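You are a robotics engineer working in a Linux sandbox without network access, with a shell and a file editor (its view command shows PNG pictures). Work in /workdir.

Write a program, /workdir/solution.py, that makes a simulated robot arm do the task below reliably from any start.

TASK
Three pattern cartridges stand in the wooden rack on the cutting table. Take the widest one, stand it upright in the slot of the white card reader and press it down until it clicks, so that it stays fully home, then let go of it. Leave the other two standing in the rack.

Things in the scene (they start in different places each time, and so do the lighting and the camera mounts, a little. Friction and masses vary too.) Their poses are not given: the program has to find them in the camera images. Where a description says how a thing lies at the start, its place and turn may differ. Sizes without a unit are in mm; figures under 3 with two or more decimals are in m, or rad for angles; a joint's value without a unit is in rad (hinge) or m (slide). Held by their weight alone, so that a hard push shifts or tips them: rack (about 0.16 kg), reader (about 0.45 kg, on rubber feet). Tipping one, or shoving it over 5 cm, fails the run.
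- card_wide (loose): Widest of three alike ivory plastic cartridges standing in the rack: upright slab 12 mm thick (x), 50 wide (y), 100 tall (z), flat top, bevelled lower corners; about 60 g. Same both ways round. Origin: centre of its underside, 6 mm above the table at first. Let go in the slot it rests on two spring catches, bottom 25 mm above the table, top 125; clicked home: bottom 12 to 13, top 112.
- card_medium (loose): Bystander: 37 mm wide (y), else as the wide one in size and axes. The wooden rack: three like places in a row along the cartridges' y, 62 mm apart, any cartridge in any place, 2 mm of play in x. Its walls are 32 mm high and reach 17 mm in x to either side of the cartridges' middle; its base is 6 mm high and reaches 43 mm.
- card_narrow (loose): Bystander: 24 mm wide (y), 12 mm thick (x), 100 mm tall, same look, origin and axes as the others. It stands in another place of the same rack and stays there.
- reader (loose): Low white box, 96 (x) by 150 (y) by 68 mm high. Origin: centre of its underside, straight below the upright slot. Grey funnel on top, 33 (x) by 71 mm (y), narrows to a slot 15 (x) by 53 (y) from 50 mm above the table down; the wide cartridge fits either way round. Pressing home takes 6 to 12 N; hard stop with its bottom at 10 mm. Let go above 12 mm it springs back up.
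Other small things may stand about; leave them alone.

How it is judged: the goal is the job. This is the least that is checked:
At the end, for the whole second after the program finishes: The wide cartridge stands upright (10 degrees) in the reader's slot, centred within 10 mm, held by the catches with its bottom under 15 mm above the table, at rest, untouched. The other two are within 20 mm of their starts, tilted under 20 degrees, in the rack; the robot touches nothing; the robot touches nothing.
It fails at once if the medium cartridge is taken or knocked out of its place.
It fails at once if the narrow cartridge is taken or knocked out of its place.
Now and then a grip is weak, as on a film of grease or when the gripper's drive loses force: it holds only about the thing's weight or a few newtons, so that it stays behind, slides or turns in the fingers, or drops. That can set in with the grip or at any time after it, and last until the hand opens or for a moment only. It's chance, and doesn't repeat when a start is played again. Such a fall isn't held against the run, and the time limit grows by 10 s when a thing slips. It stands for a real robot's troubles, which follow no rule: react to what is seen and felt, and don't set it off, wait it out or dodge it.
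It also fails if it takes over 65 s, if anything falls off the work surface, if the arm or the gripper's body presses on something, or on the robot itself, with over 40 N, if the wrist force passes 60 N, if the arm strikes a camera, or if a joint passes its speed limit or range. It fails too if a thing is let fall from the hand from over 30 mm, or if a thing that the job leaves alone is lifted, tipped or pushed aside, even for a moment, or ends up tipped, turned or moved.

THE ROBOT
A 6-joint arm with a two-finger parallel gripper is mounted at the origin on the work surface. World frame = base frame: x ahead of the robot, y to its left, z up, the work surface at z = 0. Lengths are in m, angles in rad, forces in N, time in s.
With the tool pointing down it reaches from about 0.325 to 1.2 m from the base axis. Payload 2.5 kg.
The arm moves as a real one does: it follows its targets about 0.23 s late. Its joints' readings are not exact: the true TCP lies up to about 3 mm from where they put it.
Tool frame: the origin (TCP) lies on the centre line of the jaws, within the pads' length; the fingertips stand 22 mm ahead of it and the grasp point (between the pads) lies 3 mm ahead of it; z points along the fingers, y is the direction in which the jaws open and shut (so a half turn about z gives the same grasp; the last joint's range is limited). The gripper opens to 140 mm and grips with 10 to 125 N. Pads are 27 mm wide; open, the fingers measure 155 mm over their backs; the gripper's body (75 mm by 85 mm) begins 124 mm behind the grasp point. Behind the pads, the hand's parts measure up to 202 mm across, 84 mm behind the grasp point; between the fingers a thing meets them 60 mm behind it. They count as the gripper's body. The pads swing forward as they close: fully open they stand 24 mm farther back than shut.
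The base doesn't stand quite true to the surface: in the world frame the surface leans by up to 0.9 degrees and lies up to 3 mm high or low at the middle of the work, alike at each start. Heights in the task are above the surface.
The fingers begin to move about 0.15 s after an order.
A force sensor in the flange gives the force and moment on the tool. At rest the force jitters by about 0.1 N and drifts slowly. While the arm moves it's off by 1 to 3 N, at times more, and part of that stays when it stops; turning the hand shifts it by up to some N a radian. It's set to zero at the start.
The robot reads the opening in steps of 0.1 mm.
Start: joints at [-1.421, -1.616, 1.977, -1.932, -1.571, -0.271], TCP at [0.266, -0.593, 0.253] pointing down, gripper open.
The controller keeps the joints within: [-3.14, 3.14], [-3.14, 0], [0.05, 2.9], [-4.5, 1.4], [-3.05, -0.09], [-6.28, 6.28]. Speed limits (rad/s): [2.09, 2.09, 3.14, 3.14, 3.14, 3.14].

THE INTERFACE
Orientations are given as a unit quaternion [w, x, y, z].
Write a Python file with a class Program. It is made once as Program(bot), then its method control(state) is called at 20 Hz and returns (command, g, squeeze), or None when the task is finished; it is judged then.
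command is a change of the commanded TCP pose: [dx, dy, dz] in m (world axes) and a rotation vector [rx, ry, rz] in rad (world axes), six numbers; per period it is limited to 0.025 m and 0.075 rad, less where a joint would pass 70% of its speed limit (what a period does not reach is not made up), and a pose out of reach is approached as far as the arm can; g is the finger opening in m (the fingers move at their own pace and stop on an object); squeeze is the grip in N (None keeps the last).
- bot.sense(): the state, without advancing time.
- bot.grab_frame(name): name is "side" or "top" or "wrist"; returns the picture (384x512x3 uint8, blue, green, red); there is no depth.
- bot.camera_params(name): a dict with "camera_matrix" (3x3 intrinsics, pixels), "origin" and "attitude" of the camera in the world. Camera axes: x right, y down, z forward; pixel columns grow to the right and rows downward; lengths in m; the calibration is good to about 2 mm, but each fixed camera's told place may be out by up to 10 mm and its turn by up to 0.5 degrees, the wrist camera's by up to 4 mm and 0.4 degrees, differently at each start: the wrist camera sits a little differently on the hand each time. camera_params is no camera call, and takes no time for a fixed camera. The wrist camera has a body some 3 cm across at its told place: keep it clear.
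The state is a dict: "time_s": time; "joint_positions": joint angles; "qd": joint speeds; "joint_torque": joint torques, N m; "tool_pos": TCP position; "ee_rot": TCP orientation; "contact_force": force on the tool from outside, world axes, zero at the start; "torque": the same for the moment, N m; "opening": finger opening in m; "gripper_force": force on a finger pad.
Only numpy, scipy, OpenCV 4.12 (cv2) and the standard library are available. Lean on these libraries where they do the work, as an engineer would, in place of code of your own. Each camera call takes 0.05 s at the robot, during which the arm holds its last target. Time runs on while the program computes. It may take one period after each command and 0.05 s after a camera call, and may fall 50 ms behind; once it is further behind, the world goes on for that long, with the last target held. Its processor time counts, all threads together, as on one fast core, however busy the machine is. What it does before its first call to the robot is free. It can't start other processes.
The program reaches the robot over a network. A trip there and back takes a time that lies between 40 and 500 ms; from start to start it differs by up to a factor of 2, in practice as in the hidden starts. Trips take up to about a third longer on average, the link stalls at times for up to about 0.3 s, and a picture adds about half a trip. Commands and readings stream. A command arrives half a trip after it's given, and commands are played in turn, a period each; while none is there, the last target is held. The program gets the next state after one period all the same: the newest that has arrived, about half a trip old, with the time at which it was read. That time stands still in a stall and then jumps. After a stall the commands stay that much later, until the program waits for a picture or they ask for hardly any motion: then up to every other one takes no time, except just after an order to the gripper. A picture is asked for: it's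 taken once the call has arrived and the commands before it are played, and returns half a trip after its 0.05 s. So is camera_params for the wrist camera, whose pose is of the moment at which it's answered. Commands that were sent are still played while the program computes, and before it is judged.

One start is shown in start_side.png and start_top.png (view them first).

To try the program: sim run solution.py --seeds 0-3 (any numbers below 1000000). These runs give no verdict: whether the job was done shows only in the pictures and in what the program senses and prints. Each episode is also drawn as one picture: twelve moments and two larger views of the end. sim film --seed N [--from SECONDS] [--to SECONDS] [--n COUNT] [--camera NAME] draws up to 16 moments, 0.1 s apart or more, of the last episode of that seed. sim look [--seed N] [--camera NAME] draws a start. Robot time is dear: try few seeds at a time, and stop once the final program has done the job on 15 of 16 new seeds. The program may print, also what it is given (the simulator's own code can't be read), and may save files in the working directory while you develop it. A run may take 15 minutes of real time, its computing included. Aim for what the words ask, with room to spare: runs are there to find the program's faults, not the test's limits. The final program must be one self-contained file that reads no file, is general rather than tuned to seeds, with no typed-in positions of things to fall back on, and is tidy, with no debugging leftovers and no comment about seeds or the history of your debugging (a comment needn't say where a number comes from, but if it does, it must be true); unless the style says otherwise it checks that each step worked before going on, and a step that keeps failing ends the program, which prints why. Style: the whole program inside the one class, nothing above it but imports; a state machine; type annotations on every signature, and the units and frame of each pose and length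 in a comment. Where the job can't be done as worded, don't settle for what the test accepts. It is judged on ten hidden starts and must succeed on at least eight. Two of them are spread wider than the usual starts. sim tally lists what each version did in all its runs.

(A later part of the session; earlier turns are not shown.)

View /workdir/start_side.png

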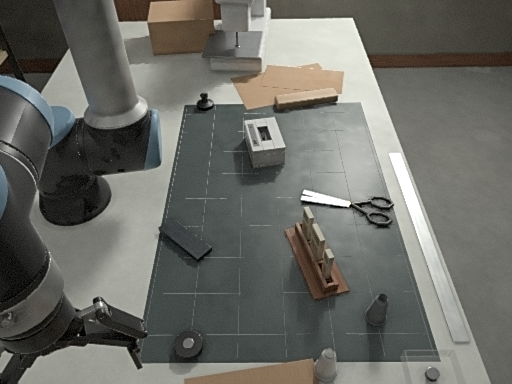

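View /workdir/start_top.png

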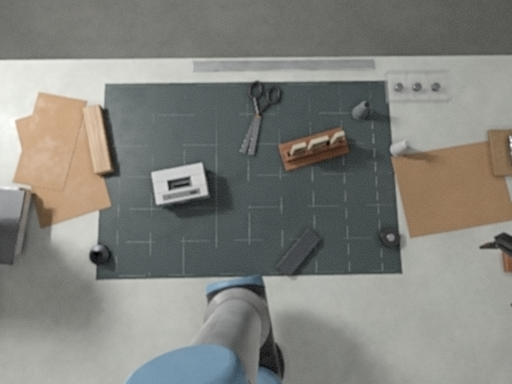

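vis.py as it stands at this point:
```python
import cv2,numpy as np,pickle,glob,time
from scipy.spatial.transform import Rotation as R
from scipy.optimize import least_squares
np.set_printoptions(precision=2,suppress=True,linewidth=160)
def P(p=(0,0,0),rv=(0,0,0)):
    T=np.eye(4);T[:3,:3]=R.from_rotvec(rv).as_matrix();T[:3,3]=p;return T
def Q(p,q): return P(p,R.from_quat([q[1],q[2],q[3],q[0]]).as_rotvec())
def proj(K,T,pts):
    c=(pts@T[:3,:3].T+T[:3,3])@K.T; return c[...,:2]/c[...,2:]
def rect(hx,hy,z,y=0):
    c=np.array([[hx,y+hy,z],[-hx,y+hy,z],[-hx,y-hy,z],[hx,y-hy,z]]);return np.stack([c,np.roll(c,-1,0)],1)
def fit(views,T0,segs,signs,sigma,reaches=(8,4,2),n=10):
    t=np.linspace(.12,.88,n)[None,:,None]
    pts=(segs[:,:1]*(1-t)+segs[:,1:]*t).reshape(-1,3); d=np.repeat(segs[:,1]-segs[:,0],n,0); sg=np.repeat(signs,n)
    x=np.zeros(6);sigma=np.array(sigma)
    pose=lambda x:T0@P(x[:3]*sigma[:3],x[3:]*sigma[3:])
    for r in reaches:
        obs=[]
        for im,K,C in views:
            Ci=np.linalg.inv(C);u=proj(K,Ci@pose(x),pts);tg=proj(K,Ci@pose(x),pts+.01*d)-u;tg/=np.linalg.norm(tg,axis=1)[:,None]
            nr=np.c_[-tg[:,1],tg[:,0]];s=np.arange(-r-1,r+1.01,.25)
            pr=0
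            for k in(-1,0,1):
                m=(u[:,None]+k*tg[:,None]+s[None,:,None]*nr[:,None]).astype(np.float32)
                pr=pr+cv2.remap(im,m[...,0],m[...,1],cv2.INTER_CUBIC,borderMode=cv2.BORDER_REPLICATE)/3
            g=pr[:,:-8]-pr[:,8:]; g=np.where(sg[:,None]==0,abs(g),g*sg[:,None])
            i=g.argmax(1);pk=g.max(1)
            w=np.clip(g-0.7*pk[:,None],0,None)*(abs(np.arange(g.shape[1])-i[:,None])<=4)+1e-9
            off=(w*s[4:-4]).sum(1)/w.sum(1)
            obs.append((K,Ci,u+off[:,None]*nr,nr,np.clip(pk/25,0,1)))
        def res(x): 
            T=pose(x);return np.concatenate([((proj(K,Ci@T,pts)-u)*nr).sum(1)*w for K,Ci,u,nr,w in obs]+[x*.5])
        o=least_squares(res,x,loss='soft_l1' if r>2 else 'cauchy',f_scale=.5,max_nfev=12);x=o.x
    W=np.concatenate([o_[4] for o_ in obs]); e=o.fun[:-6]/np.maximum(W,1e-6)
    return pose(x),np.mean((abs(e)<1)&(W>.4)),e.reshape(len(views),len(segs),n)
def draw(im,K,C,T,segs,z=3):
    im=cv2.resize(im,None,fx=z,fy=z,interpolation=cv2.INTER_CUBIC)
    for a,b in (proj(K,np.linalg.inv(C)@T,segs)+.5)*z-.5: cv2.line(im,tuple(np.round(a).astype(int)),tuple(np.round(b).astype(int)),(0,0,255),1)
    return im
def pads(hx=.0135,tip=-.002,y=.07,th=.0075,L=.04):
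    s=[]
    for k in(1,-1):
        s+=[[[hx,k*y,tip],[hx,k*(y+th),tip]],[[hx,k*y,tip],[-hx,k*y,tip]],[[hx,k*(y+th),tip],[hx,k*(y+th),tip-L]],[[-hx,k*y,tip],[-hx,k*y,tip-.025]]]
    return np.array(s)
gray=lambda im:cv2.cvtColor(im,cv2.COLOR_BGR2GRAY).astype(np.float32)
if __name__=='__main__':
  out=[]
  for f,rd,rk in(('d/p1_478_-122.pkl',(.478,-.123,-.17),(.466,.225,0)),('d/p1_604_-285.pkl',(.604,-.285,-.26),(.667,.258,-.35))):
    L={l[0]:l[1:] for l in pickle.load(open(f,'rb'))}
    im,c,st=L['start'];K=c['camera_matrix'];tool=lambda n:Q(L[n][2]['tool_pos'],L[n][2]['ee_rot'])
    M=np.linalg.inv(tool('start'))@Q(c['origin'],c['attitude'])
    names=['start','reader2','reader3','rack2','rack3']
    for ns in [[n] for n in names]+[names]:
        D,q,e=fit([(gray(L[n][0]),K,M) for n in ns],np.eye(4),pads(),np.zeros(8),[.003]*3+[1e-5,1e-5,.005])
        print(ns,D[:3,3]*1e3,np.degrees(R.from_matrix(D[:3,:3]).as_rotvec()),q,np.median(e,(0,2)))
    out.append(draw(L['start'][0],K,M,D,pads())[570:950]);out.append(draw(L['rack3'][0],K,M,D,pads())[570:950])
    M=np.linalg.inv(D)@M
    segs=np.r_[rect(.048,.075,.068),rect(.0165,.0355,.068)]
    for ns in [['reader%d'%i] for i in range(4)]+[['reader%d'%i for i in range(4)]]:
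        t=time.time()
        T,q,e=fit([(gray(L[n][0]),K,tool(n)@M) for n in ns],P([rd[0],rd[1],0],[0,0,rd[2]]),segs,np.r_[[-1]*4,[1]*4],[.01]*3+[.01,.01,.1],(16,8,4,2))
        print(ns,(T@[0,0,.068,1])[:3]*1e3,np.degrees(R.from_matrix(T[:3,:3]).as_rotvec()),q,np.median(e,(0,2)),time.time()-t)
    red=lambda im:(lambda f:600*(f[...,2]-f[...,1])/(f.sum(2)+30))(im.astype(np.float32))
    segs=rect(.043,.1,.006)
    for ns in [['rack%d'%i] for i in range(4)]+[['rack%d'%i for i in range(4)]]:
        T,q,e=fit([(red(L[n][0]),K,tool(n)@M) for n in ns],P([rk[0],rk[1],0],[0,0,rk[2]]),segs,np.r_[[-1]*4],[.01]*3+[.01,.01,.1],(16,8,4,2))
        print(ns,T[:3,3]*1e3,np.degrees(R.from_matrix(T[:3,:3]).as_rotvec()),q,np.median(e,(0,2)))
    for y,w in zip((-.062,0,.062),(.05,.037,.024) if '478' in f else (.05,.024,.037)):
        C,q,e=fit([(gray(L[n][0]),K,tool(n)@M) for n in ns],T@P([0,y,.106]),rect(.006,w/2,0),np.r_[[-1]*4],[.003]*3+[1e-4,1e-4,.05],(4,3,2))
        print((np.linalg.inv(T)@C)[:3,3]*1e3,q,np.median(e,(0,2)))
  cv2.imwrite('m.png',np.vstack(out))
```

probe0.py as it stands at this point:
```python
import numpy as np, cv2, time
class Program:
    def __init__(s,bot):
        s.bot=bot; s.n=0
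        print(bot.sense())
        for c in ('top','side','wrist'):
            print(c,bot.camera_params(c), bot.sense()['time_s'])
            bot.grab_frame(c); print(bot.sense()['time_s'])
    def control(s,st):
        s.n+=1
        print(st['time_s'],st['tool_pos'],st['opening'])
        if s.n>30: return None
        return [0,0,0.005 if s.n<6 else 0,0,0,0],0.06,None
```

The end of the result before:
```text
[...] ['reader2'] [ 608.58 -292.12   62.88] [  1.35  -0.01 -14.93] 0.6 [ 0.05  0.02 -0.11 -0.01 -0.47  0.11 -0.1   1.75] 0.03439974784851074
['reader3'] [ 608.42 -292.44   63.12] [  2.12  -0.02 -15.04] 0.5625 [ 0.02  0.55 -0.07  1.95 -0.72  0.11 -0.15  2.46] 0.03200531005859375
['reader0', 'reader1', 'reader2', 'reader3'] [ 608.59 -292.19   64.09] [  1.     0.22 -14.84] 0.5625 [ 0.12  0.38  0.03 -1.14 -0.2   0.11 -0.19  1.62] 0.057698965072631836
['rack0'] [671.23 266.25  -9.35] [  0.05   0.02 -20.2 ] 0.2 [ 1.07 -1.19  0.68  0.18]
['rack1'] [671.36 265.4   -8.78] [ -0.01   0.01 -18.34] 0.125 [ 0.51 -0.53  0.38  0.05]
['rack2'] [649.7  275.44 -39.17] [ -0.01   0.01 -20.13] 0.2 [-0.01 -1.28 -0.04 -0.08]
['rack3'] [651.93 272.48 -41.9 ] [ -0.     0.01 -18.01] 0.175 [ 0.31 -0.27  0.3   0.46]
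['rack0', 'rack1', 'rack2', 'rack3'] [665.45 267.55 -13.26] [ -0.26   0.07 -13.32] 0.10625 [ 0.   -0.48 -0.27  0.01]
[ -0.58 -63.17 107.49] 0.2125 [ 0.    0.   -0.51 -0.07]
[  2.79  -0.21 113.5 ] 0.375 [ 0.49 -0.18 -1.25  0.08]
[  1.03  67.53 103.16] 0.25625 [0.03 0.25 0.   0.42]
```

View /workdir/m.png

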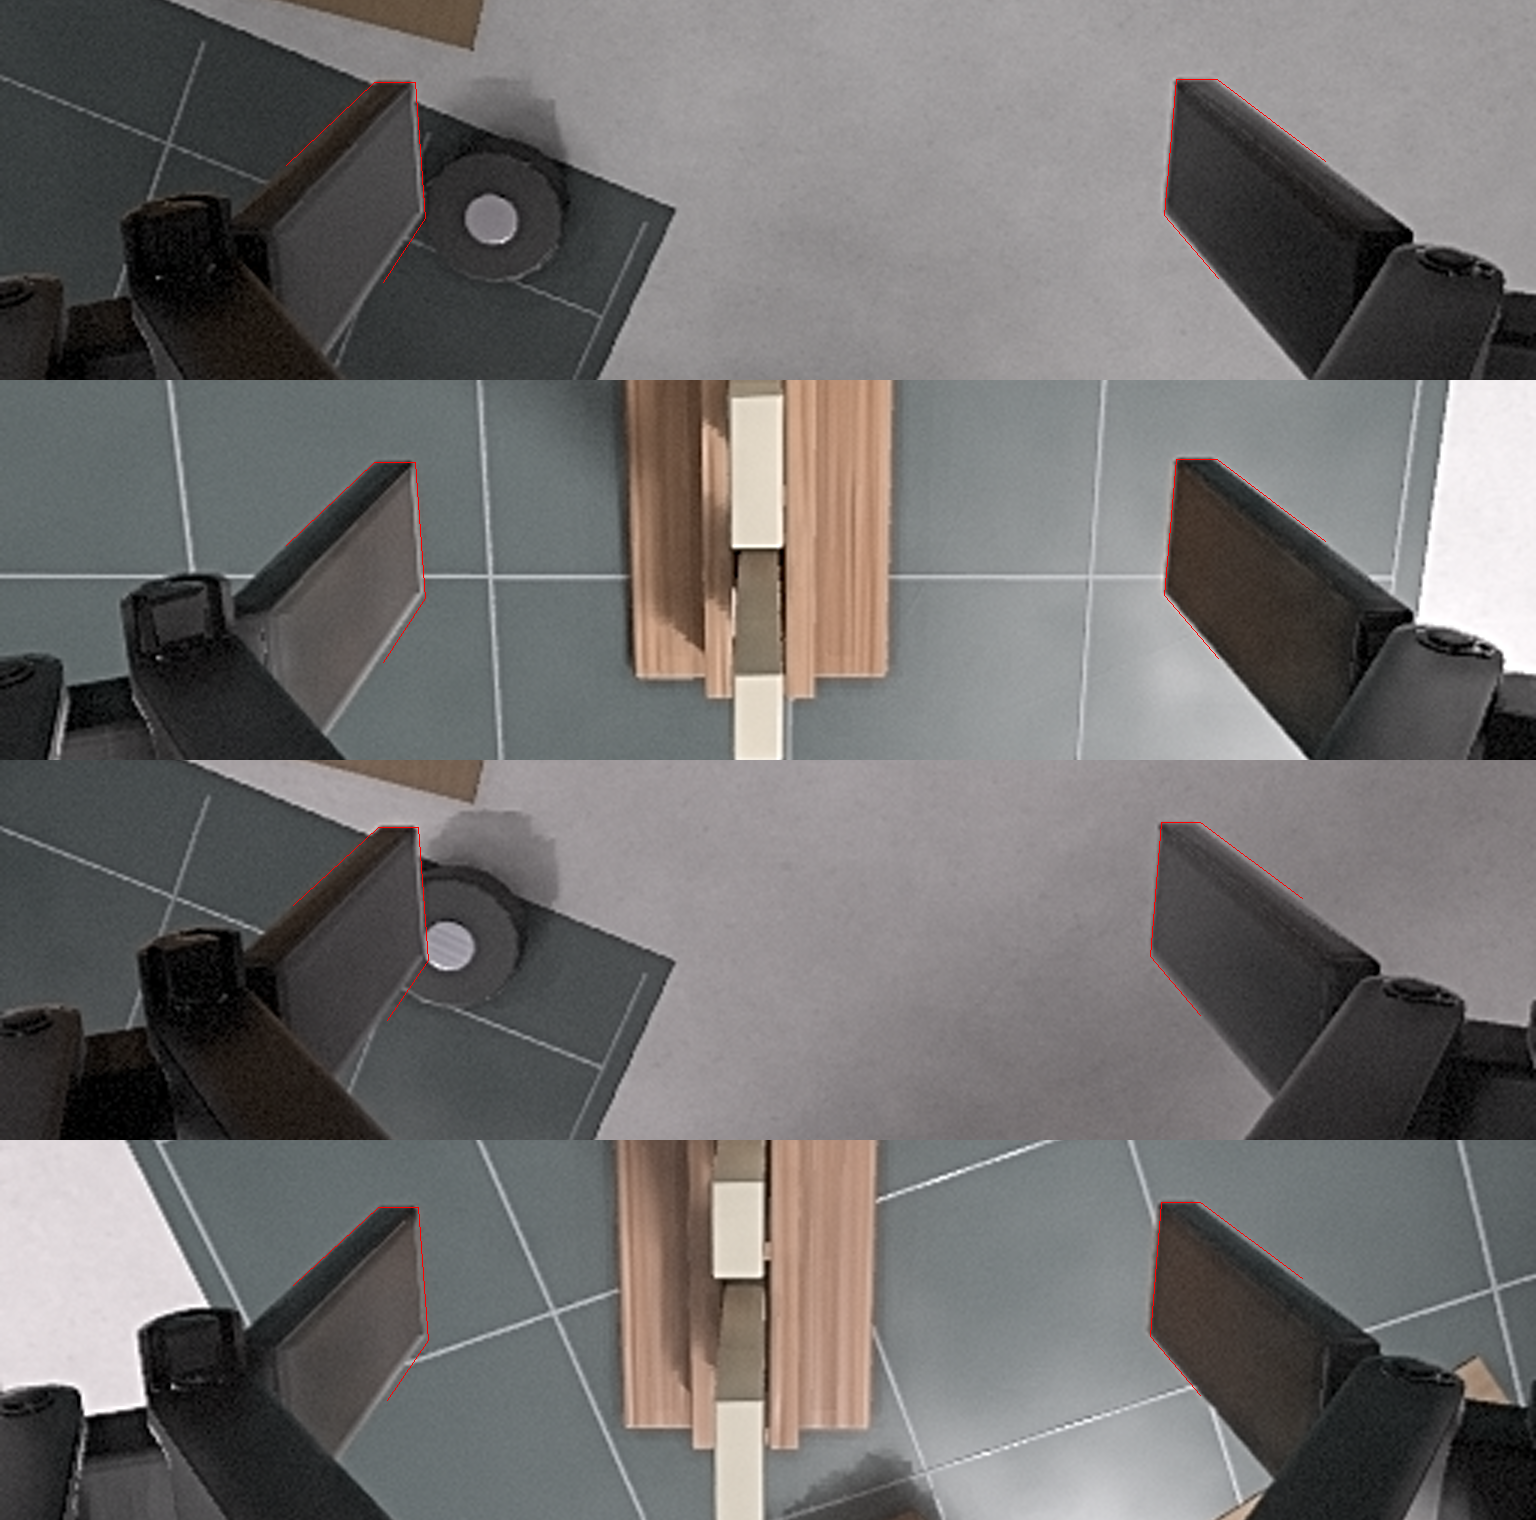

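```bash
cd /workdir; python3 - <<'E'
s=open('vis.py').read()
s=s.replace("g=pr[:,:-8]-pr[:,8:]","g=pr[:,8:]-pr[:,:-8]")
s=s.replace("[((proj(K,Ci@T,pts)-u)*nr).sum(1)*w for","[.5*np.arcsinh(2*((proj(K,Ci@T,pts)-u)*nr).sum(1))*w for")
s=s.replace("loss='soft_l1' if r>2 else 'cauchy',f_scale=.5,","method='lm',").replace("max_nfev=12","max_nfev=80")
s=s.replace("e=o.fun[:-6]/np.maximum(W,1e-6)","e=np.sinh(2*o.fun[:-6]/np.maximum(W,1e-6))/2")
open('vis.py','w').write(s)
E
python3 vis.py
```

```text
['start'] [-1.02  2.61 -1.77] [-0.    0.   -0.08] 0.6625 [ 0.12  0.07 -0.55  1.49  0.13  0.24  1.96 -1.06]
['reader2'] [-0.46  2.9  -2.26] [0.   0.   0.01] 0.6875 [ 0.03  0.06 -1.57  0.52 -0.31 -0.08  1.33 -0.74]
['reader3'] [-0.93  2.83 -1.97] [ 0.    0.   -0.23] 0.725 [ 0.11  0.14 -1.14  0.84 -0.09 -0.06  0.37 -1.58]
['rack2'] [-0.62  2.14 -3.  ] [ 0.    0.   -0.28] 0.675 [ 0.06 -0.01 -0.99  1.29 -0.18 -0.17  1.61 -0.2 ]
['rack3'] [-0.6   2.12 -3.04] [ 0.    0.   -0.23] 0.6375 [ 0.14  0.1  -0.83  1.41 -0.15 -0.11  1.7  -1.96]
['start', 'reader2', 'reader3', 'rack2', 'rack3'] [-0.96  2.68 -1.87] [ 0.    0.   -0.21] 0.6475 [ 0.15  0.01 -0.91  1.08 -0.04  0.02  0.61 -1.28]
['reader0'] [ 482.31 -122.01   67.61] [ 0.24  0.2  -8.01] 0.925 [ 0.06 -1.12  0.37  0.17 -0.11  0.1  -0.57 -0.55] 0.02595353126525879
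['reader1'] [ 482.28 -122.39   66.26] [ 0.61  0.4  -7.87] 1.0 [ 0.01 -0.01  0.27  0.2  -0.14 -0.08 -0.54 -0.48] 0.023909330368041992
['reader2'] [ 482.4  -122.46   67.34] [ 0.38  0.51 -7.8 ] 1.0 [ 0.05 -0.1   0.24  0.15 -0.13 -0.02 -0.51 -0.4 ] 0.021458864212036133
['reader3'] [ 482.23 -122.87   67.03] [ 0.43  0.53 -7.85] 1.0 [ 0.09 -0.07  0.26  0.17 -0.22 -0.1  -0.66 -0.53] 0.02664327621459961
['reader0', 'reader1', 'reader2', 'reader3'] [ 482.37 -122.47   66.77] [ 0.64  0.42 -7.84] 0.95625 [ 0.05 -0.19  0.38  0.16 -0.2  -0.03 -0.43 -0.48] 0.09956550598144531
['rack0'] [469.63 227.21   9.09] [0.56 0.73 0.3 ] 0.8 [-1.91  0.19 -0.12  0.21]
['rack1'] [473.76 225.89   7.03] [ 0.26 -0.25  0.23] 0.775 [-2.52  0.08  0.    0.09]
['rack2'] [471.96 225.13   5.44] [0.05 0.02 0.21] 0.75 [-2.46 -0.03  0.01 -0.05]
['rack3'] [472.08 225.15   2.98] [-0.01  0.03  0.21] 0.75 [-0.6  -0.08  0.02 -0.07]
['rack0', 'rack1', 'rack2', 'rack3'] [471.94 225.04   0.56] [0.36 0.23 0.23] 0.63125 [ 0.1  -0.45 -0.02 -0.56]
[  0.62 -61.85 102.64] 0.575 [0.06 0.07 0.28 0.02]
[  0.52   6.28 102.6 ] 0.96875 [0.29 0.18 0.3  0.15]
[  0.42  68.87 102.32] 0.975 [0.26 0.36 0.31 0.08]
['start'] [0.26 1.72 3.72] [-0.   0.  -0.2] 0.5625 [ 0.17  0.06 -1.1   1.24 -0.02  0.01  0.89 -1.33]
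['reader2'] [0.42 1.87 3.65] [ 0.   0.  -0.4] 0.725 [ 0.21  0.02 -1.68  0.36 -0.13 -0.13  0.31 -1.57]
['reader3'] [0.34 1.83 3.66] [ 0.    0.   -0.32] 0.675 [ 0.14  0.04 -1.44  1.06 -0.11 -0.07  0.38 -1.58]
['rack2'] [0.58 1.12 2.81] [ 0.    0.   -0.34] 0.5625 [ 0.14  0.09 -1.05  1.21 -0.12 -0.09  1.64 -1.96]
['rack3'] [0.49 1.16 2.99] [ 0.    0.   -0.36] 0.6375 [ 0.13  0.04 -1.    1.15 -0.27 -0.29  1.45 -0.43]
['start', 'reader2', 'reader3', 'rack2', 'rack3'] [0.27 1.71 3.84] [ 0.    0.   -0.32] 0.65 [ 0.14  0.1  -1.24  0.89 -0.12 -0.11  0.44 -1.42]
['reader0'] [ 616.53 -291.95   65.15] [  0.61   0.48 -14.96] 0.9875 [-0.02 -0.    0.19  0.22 -0.18 -0.08 -0.71 -0.3 ] 0.03518509864807129
['reader1'] [ 616.24 -292.11   64.65] [  0.42   0.2  -14.99] 1.0 [-0.04  0.04  0.05  0.19 -0.03 -0.17 -0.19 -0.42] 0.02176213264465332
['reader2'] [ 616.24 -292.3    65.42] [  0.39   0.26 -14.97] 1.0 [ 0.09 -0.03  0.25  0.11 -0.21 -0.15 -0.67 -0.34] 0.02524542808532715
['reader3'] [ 604.89 -289.66   65.27] [  0.39   0.27 -14.89] 0.55 [ 0.05 -0.56  0.17  0.17 -0.22  2.05 -0.63 -0.  ] 0.026268720626831055
['reader0', 'reader1', 'reader2', 'reader3'] [ 616.31 -292.31   65.  ] [  0.64   0.54 -14.95] 0.965625 [ 0.04  0.04  0.25  0.12 -0.25 -0.2  -0.39 -0.37] 0.05934286117553711
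['rack0'] [675.14 258.57   2.15] [ -0.04  -0.08 -20.28] 0.75 [-2.43 -0.02 -0.02  0.03]
['rack1'] [678.14 257.36   4.77] [  0.12  -0.26 -20.2 ] 0.75 [-2.43  0.03 -0.05  0.13]
['rack2'] [676.25 257.64   3.17] [ -0.    -0.02 -20.26] 0.75 [-2.31 -0.01 -0.03  0.04]
['rack3'] [676.33 257.24   0.36] [ -0.07   0.03 -20.17] 0.75 [-0.06 -0.08  0.01  0.01]
['rack0', 'rack1', 'rack2', 'rack3'] [676.23 257.29  -1.93] [  0.11   0.1  -20.24] 0.6625 [ 0.4  -0.3  -0.01 -0.39]
[  1.11 -62.38 102.91] 0.58125 [-0.36 -0.06  0.71 -0.03]
[  1.09   2.33 103.68] 0.4625 [ 0.73 -0.08 -0.82  0.01]
[  0.98  68.67 103.17] 0.95 [0.06 0.09 0.2  0.11]
```

```bash
cd /workdir; cat > t2.py <<'E'
from vis import *
out=[]
for f,rk in(('d/p1_478_-122.pkl',(.472,.225,0)),('d/p1_604_-285.pkl',(.676,.257,-.353))):
    L={l[0]:l[1:] for l in pickle.load(open(f,'rb'))}
    im,c,st=L['start'];K=c['camera_matrix'];tool=lambda n:Q(L[n][2]['tool_pos'],L[n][2]['ee_rot'])
    M=np.linalg.inv(tool('start'))@Q(c['origin'],c['attitude'])
    names=['start','reader2','reader3','rack2','rack3']
    D,q,e=fit([(gray(L[n][0]),K,M) for n in names],np.eye(4),pads(),np.zeros(8),[.003]*3+[1e-5,1e-5,.005]);M=np.linalg.inv(D)@M
    red=lambda im:(lambda f:600*(f[...,2]-f[...,1])/(f.sum(2)+30))(im.astype(np.float32))
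    ns=['rack%d'%i for i in range(4)]
    for h in(.095,.097,.099,.098):
        T,q,e=fit([(red(L[n][0]),K,tool(n)@M) for n in ns],P([rk[0],rk[1],0],[0,0,rk[2]]),rect(.043,h,.006),np.r_[[-1]*4],[.01]*3+[.01,.01,.1],(8,4,2))
        print(h,T[:3,3]*1e3,np.degrees(R.from_matrix(T[:3,:3]).as_rotvec()),q,np.median(e,(0,2)))
    for y,w in zip((-.062,0,.062),(.05,.037,.024) if '478' in f else (.05,.024,.037)):
        C,q,e=fit([(gray(L[n][0]),K,tool(n)@M) for n in ns[2:]],T@P([0,y,.106]),rect(.006,w/2,0),np.r_[[-1]*4],[.001,.006,.001]+[1e-4,1e-4,.05],(8,4,2))
        print((np.linalg.inv(T)@C)[:3,3]*1e3,q,np.median(e,(0,2)))
    out.append(np.hstack([draw(L[n][0],K,tool(n)@M,T,np.r_[rect(.043,h,.006),rect(.006,.025,.106,-.062),rect(.006,.025,.106,.062)])[100:1000,300:1100] for n in('rack0','rack3')]))
cv2.imwrite('m.png',np.vstack(out))
E
python3 t2.py
```

View /workdir/m.png

```text
0.095 [471.98 220.06   0.74] [0.42 0.1  0.24] 0.6375 [ 0.29 -0.43 -0.02 -0.51]
0.097 [471.97 222.06   0.77] [0.46 0.23 0.22] 0.6375 [ 0.22 -0.47 -0.02 -0.54]
0.099 [471.96 224.07   0.8 ] [0.49 0.19 0.22] 0.6125 [ 0.09 -0.41 -0.03 -0.51]
0.098 [471.98 223.09   1.06] [0.68 0.25 0.21] 0.60625 [-0.49 -0.42 -0.05 -0.47]
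[  0.62 -59.32 105.03] 0.75 [ 0.    0.26 -0.04  0.21]
[  0.52   8.78 102.  ] 1.0 [0.29 0.19 0.35 0.24]
[  0.51  71.04 102.22] 1.0 [0.37 0.34 0.3  0.31]
0.095 [674.49 252.62  -1.66] [  0.36   0.01 -20.21] 0.6375 [ 0.37 -0.36 -0.01 -0.39]
0.097 [675.19 254.49  -1.72] [  0.41   0.02 -20.2 ] 0.6375 [-0.07 -0.4  -0.01 -0.42]
0.099 [675.91 256.34  -1.94] [  0.19   0.16 -20.25] 0.6625 [ 0.07 -0.31 -0.01 -0.39]
0.098 [675.54 255.41  -1.84] [  0.3    0.08 -20.21] 0.65625 [ 0.   -0.38  0.   -0.41]
[  1.07 -60.17 105.91] 0.7375 [0.   0.05 0.03 0.07]
[  1.15   8.39 104.01] 1.0 [ 0.2  -0.06  0.29 -0.04]
[  1.12  71.07 102.92] 1.0 [0.16 0.19 0.21 0.29]
```

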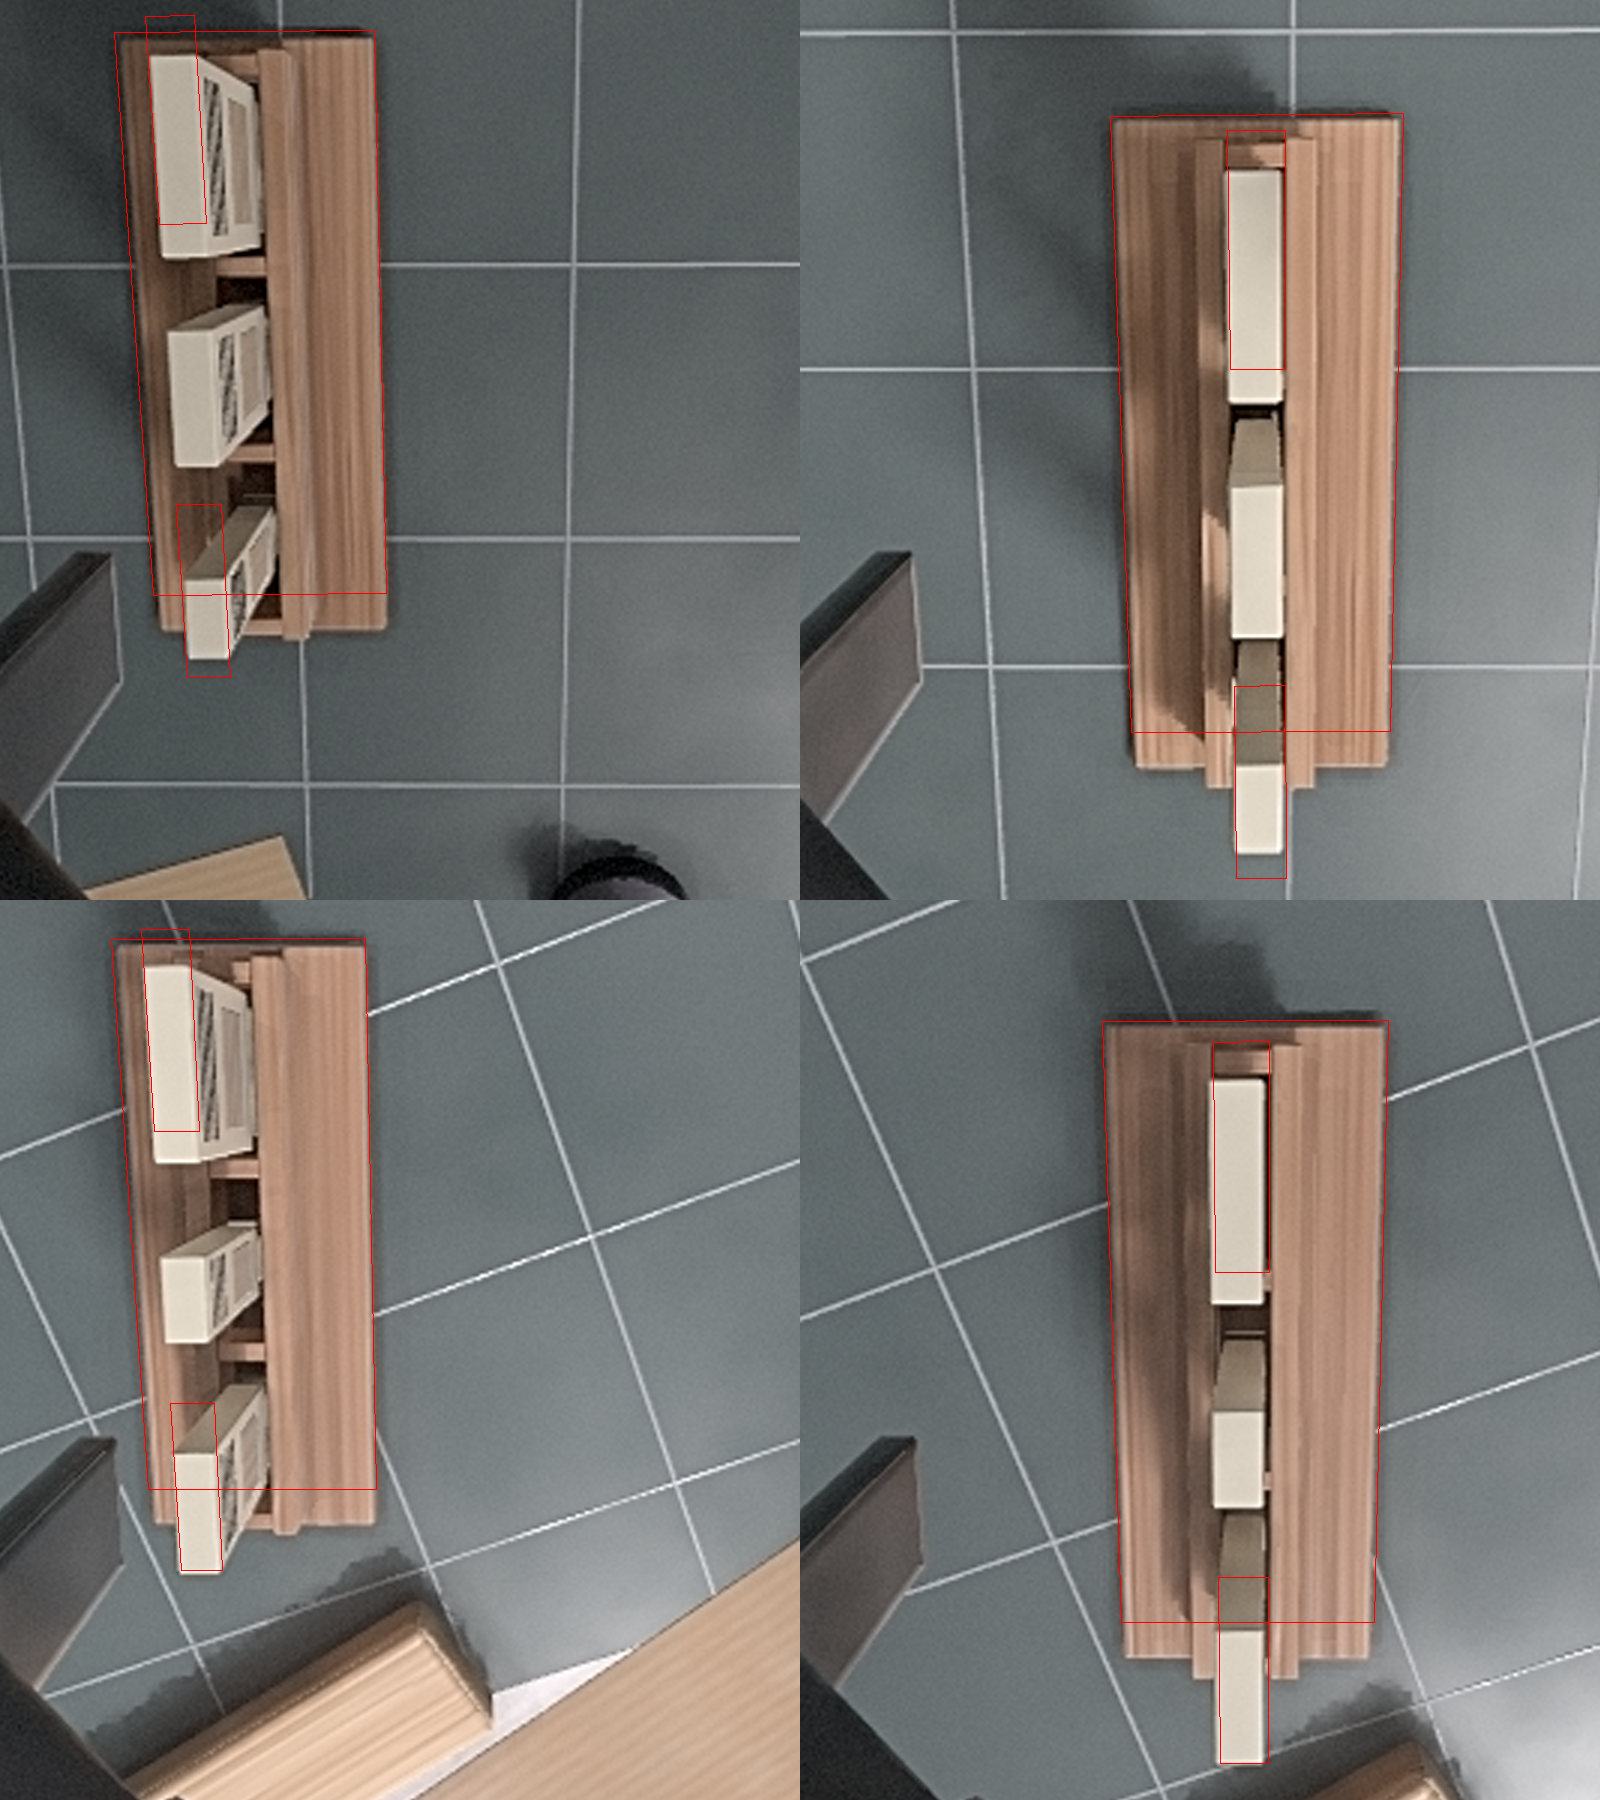

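```bash
cd /workdir; cat > core.py <<'E'
import itertools
from typing import Any, Callable, Generator, NamedTuple, Optional, Sequence

import cv2
import numpy as np
from scipy.optimize import least_squares
from scipy.spatial.transform import Rotation, Slerp


class Program:
    class View(NamedTuple):
        image: np.ndarray
        matrix: np.ndarray
        camera: np.ndarray
        tool: np.ndarray

    PERIOD=0.05
    def __init__(self, bot):
        self.bot = bot
        self.state = bot.sense()
        self.target = self._tool()
        self.opening = 0.14
        self.squeeze = 40.0
        self.machine = self._run()

    def control(self, state):
        self.state = state
        goal = next(self.machine, None)
        if goal is None:
            return None
        turn = Rotation.from_matrix(goal[:3, :3] @ self.target[:3, :3].T).as_rotvec()
        command = np.r_[goal[:3, 3] - self.target[:3, 3], turn]
        self.target = goal
        return command, self.opening, self.squeeze

    @staticmethod
    def _pose(shift=(0, 0, 0), turn=(0, 0, 0)):
        pose = np.eye(4)
        pose[:3, :3] = Rotation.from_rotvec(turn).as_matrix()
        pose[:3, 3] = shift
        return pose

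    def _from_quat(self, place, quat):
        return self._pose(place, Rotation.from_quat(np.roll(quat, -1)).as_rotvec())

    def _tool(self):
        return self._from_quat(self.state["tool_pos"], self.state["ee_rot"])

    @staticmethod
    def _yaw(pose):
        return float(np.arctan2(-pose[0, 1], pose[1, 1]))

    def _above(self, thing, height, ahead=0.0):
        down = self._pose(turn=(0, 0, -np.pi / 2)) @ self._pose(turn=(np.pi, 0, 0))
        level = self._pose(thing[:3, 3], (0, 0, self._yaw(thing)))
        return level @ self._pose((0, -ahead, height)) @ down

    def _route(self, poses, speed, ramp=7):
        poses = [self.target, *poses]
        places = np.array([p[:3, 3] for p in poses])
        turns = Rotation.from_matrix([p[:3, :3] for p in poses])
        legs = np.maximum(np.linalg.norm(np.diff(places, axis=0), axis=1) / speed,
                          (turns[1:] * turns[:-1].inv()).magnitude() / 1.0)
        knots = np.r_[0, np.cumsum(legs / self.PERIOD + 1e-3)]
        ticks = np.arange(1 - ramp, np.ceil(knots[-1]) + ramp)
        track = np.array([np.convolve(np.interp(ticks, knots, row), np.ones(ramp) / ramp, "valid")
                          for row in (*places.T, knots)]).T
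        rot = Slerp(knots, turns)(np.clip(track[:, 3], 0, knots[-1])).as_rotvec()
        return [self._pose(p, r) for p, r in zip(track[1:, :3], rot[1:])]

    def _settle(self):
        for _ in range(40):
            if np.linalg.norm(self.state["tool_pos"] - self.target[:3, 3]) < 0.001 and np.abs(self.state["qd"]).max() < 0.03:
                return True
            yield self.target
        return False

    def _move(self, *poses, speed=0.35):
        yield from self._route(poses, speed)
        return (yield from self._settle())

    def _wait(self, seconds):
        for _ in range(round(seconds / self.PERIOD)):
            yield self.target

    def _look(self):
        image = self.bot.grab_frame("wrist")
        self.state = self.bot.sense()
        tool = self._tool()
        return self.View(image, self.matrix, tool @ self.mount, tool)

    def _look_fixed(self, name):
        told = self.bot.camera_params(name)
        return self.View(self.bot.grab_frame(name), told["camera_matrix"], self._from_quat(told["origin"], told["attitude"]), self._tool())

    @staticmethod
    def _gray(image):
        return cv2.cvtColor(image, cv2.COLOR_BGR2GRAY).astype(np.float32)

    @staticmethod
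    def _redness(image):
        bgr = image.astype(np.float32)
        return (bgr[..., 2] - bgr[..., 1]) / (bgr.sum(2) + 30)

    @staticmethod
    def _project(matrix, pose, points):
        rays = (points @ pose[:3, :3].T + pose[:3, 3]) @ matrix.T
        return rays[..., :2] / rays[..., 2:]

    def _flatten(self, view, feature, plane, half, step):
        grid = np.array([[step, 0, -half[0]], [0, step, -half[1]], [0, 0, 0], [0, 0, 1]])
        warp = view.matrix @ (np.linalg.inv(view.camera) @ plane)[:3] @ grid
        size = tuple(2 * round(h / step) + 1 for h in half)
        return cv2.warpPerspective(feature, warp, size, flags=cv2.INTER_LINEAR | cv2.WARP_INVERSE_MAP, borderMode=cv2.BORDER_REPLICATE)

    def _match(self, view, feature, around, height, patches, margin, reach, yaws, step):
        """patches: (y, hx, hy, value)"""
        size = np.abs([(hx, abs(y) + hy) for y, hx, hy, _ in patches]).max(0) + margin
        cells = np.round(size / step).astype(int)
        x, y = np.meshgrid(*(np.arange(-n, n + 1) * step for n in cells))
        template = np.zeros(x.shape, np.float32)
        for middle, hx, hy, value in patches:
            cover = np.clip((hx - abs(x)) / step + 0.5, 0, 1) * np.clip((hy - abs(y - middle)) / step + 0.5, 0, 1)
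            template += (cover * (value - template)).astype(np.float32)
        spare = round(reach / step)
        best = (-1.0, around)
        for yaw in yaws:
            frame = around @ self._pose(turn=(0, 0, yaw))
            flat = self._flatten(view, feature, frame @ self._pose((0, 0, height)), (cells + spare) * step, step)
            _, score, _, at = cv2.minMaxLoc(cv2.matchTemplate(flat, template, cv2.TM_CCOEFF_NORMED))
            if score > best[0]:
                best = (score, frame @ self._pose(((at[0] - spare) * step, (at[1] - spare) * step, 0)))
        return best

    @staticmethod
    def _rectangle(hx, hy, z, y=0.0):
        corners = np.array([[hx, y + hy, z], [-hx, y + hy, z], [-hx, y - hy, z], [hx, y - hy, z]])
        return np.stack([corners, np.roll(corners, -1, 0)], 1)

    def _fit(self, views, guess, edges, signs, freedom, reaches=(4, 2, 2)):
        count = 10
        along = np.linspace(0.12, 0.88, count)[None, :, None]
        points = (edges[:, :1] * (1 - along) + edges[:, 1:] * along).reshape(-1, 3)
        ahead = points + 0.01 * np.repeat(edges[:, 1] - edges[:, 0], count, 0)
        sign = np.repeat(np.broadcast_to(signs, len(edges)), count)[:, None]
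        freedom = np.array(freedom)
        def posed(x):
            return guess @ self._pose(x[:3] * freedom[:3], x[3:] * freedom[3:])
        def misses(x):
            pose = posed(x)
            return np.concatenate([((self._project(k, inv @ pose, points) - px) * nr).sum(1) for k, inv, px, nr, _ in found])
        x = np.zeros(6)
        grays = [self._gray(v.image) for v in views]
        for reach in reaches:
            found = []
            for view, gray in zip(views, grays):
                inv = np.linalg.inv(view.camera)
                px = self._project(view.matrix, inv @ posed(x), points)
                tangent = self._project(view.matrix, inv @ posed(x), ahead) - px
                tangent /= np.linalg.norm(tangent, axis=1)[:, None]
                normal = np.c_[-tangent[:, 1], tangent[:, 0]]
                steps = np.arange(-reach - 1, reach + 1.01, 0.25)
                probes = px[:, None] + steps[None, :, None] * normal[:, None]
                profile = np.mean([cv2.remap(gray, (probes + k * tangent[:, None]).astype(np.float32), None, cv2.INTER_CUBIC, borderMode=cv2.BORDER_REPLICATE) for k in (-1, 0, 1)], 0)
                slope = profile[:, 8:] - profile[:, :-8]
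                slope = np.where(sign == 0, abs(slope), slope * sign)
                peak = slope.max(1)
                near = abs(np.arange(slope.shape[1]) - slope.argmax(1)[:, None]) <= 4
                crest = np.clip(slope - 0.7 * peak[:, None], 0, None) * near + 1e-9
                offset = crest @ steps[4:-4] / crest.sum(1)
                found.append((view.matrix, inv, px + offset[:, None] * normal, normal, np.clip(peak / 25, 0, 1)))
            weight = np.concatenate([f[4] for f in found])
            x = least_squares(lambda x: np.r_[weight * np.arcsinh(2 * misses(x)), x], x, method="lm", max_nfev=60).x
        hits = (abs(misses(x)) < 1) & (weight > 0.4)
        return posed(x), hits.reshape(len(views), len(edges), count).mean((0, 2))

    READER=((0,.048,.075,1),(0,.0165,.0355,.2))
    def _survey(self):
        told = self.bot.camera_params("wrist")
        self.matrix = told["camera_matrix"]
        self.mount = np.linalg.inv(self._tool()) @ self._from_quat(told["origin"], told["attitude"])
        view = self._look_fixed("top")
        mid = self._pose((0.6, 0, 0)); yaws = np.radians(np.arange(-90, 90, 6))
        a, self.reader = self._match(view, view.image.min(2).astype(np.float32), mid, 0.068, self.READER, 0.024, 0.48, yaws, 0.004)
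        b, self.rack = self._match(view, self._redness(view.image), mid, 0.01, ((0, .043, .104, 1),), 0.024, 0.48, yaws, 0.004)
        print('survey',a,b,self.reader[:3,3],self.rack[:3,3])

    def _calibrate(self, views):
        edges = np.array([e for s in (1, -1) for e in (
            [[.0135, s * .07, -.002], [.0135, s * .0775, -.002]], [[.0135, s * .07, -.002], [-.0135, s * .07, -.002]])])
        pads, hits = self._fit([v._replace(camera=self.mount) for v in views], np.eye(4), edges, 0, [.003] * 3 + [1e-5, 1e-5, .004], (8, 4, 2))
        print('pads', pads[:3, 3] * 1e3, hits)
        self.mount = np.linalg.inv(pads) @ self.mount

    def _locate_reader(self, view):
        score, guess = self._match(view, self._gray(view.image), self.reader, 0.068, self.READER, 0.012, 0.03, np.radians(np.arange(-8, 9, 2)), 0.0015)
        edges = np.r_[self._rectangle(.048, .075, .068), self._rectangle(.0165, .0355, .068)]
        self.reader, hits = self._fit([view], guess, edges, [-1] * 4 + [1] * 4, [.01] * 3 + [.005, .005, .05], (6, 3, 2))
        print('reader', score, self.reader[:3, 3] * 1e3, hits)

    def _locate_row(self, view):
        s0, rack = self._match(view, self._redness(view.image), self.rack, 0.01, ((0, .043, .104, 1),), 0.012, 0.03, np.radians(np.arange(-8, 9, 2)), 0.002)
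        gray = self._gray(view.image); res = []
        for order in itertools.permutations((.05, .037, .024)):
            tops = [(y, .006, w / 2, 1) for y, w in zip((-.062, 0, .062), order)]
            score, guess = self._match(view, gray, rack, .106, tops, .006, .008, np.radians([-1.5, 0, 1.5]), .001)
            edges = np.concatenate([self._rectangle(hx, hy, .106, y) for y, hx, hy, _ in tops])
            pose, hits = self._fit([view], guess, edges, -1, [.005, .005, .008, .003, .003, .03], (5, 3, 2))
            res.append((hits[::2].mean(), score, order, pose, hits))
            print(order, round(score, 2), hits[::2].mean(), hits.mean())
        _, _, order, self.rack, hits = max(res, key=lambda r: r[0] + r[1])
        card = self.rack @ self._pose((0, .062 * (order.index(.05) - 1), .006))
        self.card, hits = self._fit([view], card, self._rectangle(.006, .025, .1), -1, [.002, .002, 1e-4, 1e-5, 1e-5, .03], (3, 2))
        print('row', s0, self.rack[:3, 3] * 1e3, (np.linalg.inv(card) @ self.card)[:3, 3] * 1e3, hits)
E
cat > mk.py <<'E'
import sys
src=open(sys.argv[1]).read().replace('class Program:','class Base:',1).replace('Program.','Base.')
open(sys.argv[3],'w').write(src+'\n'+open(sys.argv[2]).read())
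E
cat > exp1.py <<'E'
import pickle
np.set_printoptions(precision=2,suppress=True,linewidth=160)
class Program(Base):
    def _look(s):
        v=super()._look(); s.views.append(tuple(v)); return v
    def control(s,st):
        r=super().control(st); s.log.append((s.tag,dict(st),s.target[:3,3].copy())); 
        if r is None: pickle.dump((s.views,s.log,s.reader,s.card),open('d/e1_%d.pkl'%(s.reader[0,3]*1e3),'wb'))
        return r
    def creep(s,v,lim,dist):
        f0=s.state['contact_force'][2]
        for i in range(int(dist/v*20)):
            if s.state['contact_force'][2]-f0>lim: break
            yield s._pose((0,0,-v/20))@s.target
    def _run(s):
        s.views=[];s.log=[];s.tag='a'
        s._survey(); v0=s._look()
        yield from s._move(s._above(s.reader,.25,.02),s._above(s.reader,.16,.02)); v1=s._look()
        s._calibrate([v0,v1]); s._locate_reader(v1._replace(camera=v1.tool@s.mount))
        yield from s._move(s._above(s.rack,.17,-.02)); s._locate_row(s._look())
        s.opening=.036
        yield from s._move(s._above(s.card,.15)); s._look()
        yield from s._move(s._above(s.card,.087),speed=.15); s._look()
        s.tag='close';s.opening=0;s.squeeze=40
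        yield from s._wait(1); s._look(); s.tag='lift'
        held=np.linalg.inv(s.target)@s.card
        yield from s._move(s._above(s.card,.087+.115),speed=.2); s._look()
        yield from s._move(s._above(s.reader,.087+.12),s._above(s.reader,.087+.08)); s._look()
        s.tag='ins';s.squeeze=15
        yield from s._move(s._above(s.reader,.087+.03),speed=.05); 
        s.tag='press'
        yield from s.creep(.006,15,.024)
        yield from s._wait(.7)
        s.tag='rel';s.opening=.036
        yield from s._wait(.7); s._look()
        yield from s._move(s._above(s.reader,.15)); s._look()
        s.opening=0; yield from s._wait(.7); s._look()
        yield from s._move(s._above(s.reader,.112+.022+.005)); s.tag='tip'
        yield from s.creep(.004,12,.012)
        yield from s._wait(.7);s.tag='end'
        yield from s._move(s._above(s.reader,.2))
E
python3 mk.py core.py exp1.py run1.py; sim run run1.py --seeds 7,9
```

```text
seed 7: ran (34.96 s, 0.31 s of it while the program computed)
  peaks (forces smoothed over 0.04 s; joint_speed as a share of its limit): {'wrist_N': 45.92, 'joint_speed': 0.41}
  printed:
    survey 0.8928198218345642 0.8649135231971741 [0.51 0.3  0.  ] [ 0.52 -0.07  0.  ]
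    pads [-0.79  0.82 -0.51] [1.   1.   1.   0.65]
    reader 0.859121561050415 [512.91 301.91  -0.91] [1.  1.  1.  1.  1.  1.  0.9 1. ]
    (0.05, 0.037, 0.024) 0.43 0.4166666666666667 0.65
    (0.05, 0.024, 0.037) 0.41 0.65 0.7833333333333333
    (0.037, 0.05, 0.024) 0.57 0.5499999999999999 0.725
    (0.037, 0.024, 0.05) 0.53 0.5333333333333333 0.7166666666666667
    (0.024, 0.05, 0.037) 0.78 1.0 1.0
    (0.024, 0.037, 0.05) 0.69 0.3333333333333333 0.65
    row 0.8371247053146362 [527.51 -67.73  -1.88] [ 0.03 -0.06 -0.02] [1. 1. 1. 1.]
seed 9: ran (34.38 s, 0.43 s of it while the program computed)
  peaks (forces smoothed over 0.04 s; joint_speed as a share of its limit): {'wrist_N': 49.19, 'joint_speed': 0.34}
  printed:
    survey 0.8763946294784546 0.8796364665031433 [0.63 0.2  0.  ] [ 0.6 -0.2  0. ]
    pads [ 0.16  2.96 -1.19] [1.   0.7  0.95 0.8 ]
    reader 0.8627724647521973 [625.31 202.46  -3.22] [1.  1.  1.  1.  1.  1.  0.9 1. ]
    (0.05, 0.037, 0.024) 0.79 1.0 1.0
    (0.05, 0.024, 0.037) 0.69 0.3333333333333333 0.6333333333333333
    (0.037, 0.05, 0.024) 0.64 0.3833333333333333 0.6749999999999999
    (0.037, 0.024, 0.05) 0.6 0.31666666666666665 0.5916666666666667
    (0.024, 0.05, 0.037) 0.53 0.3333333333333333 0.5833333333333334
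    (0.024, 0.037, 0.05) 0.59 0.3333333333333333 0.6
    row 0.8617072105407715 [ 593.5  -211.41   -4.57] [ 0.01 -0.08 -0.01] [1. 1. 1. 1.]
seed 7 drawn, picture: /workdir/pics/film_5_7.png
seed 9 drawn, picture: /workdir/pics/film_5_9.png
2 run
```

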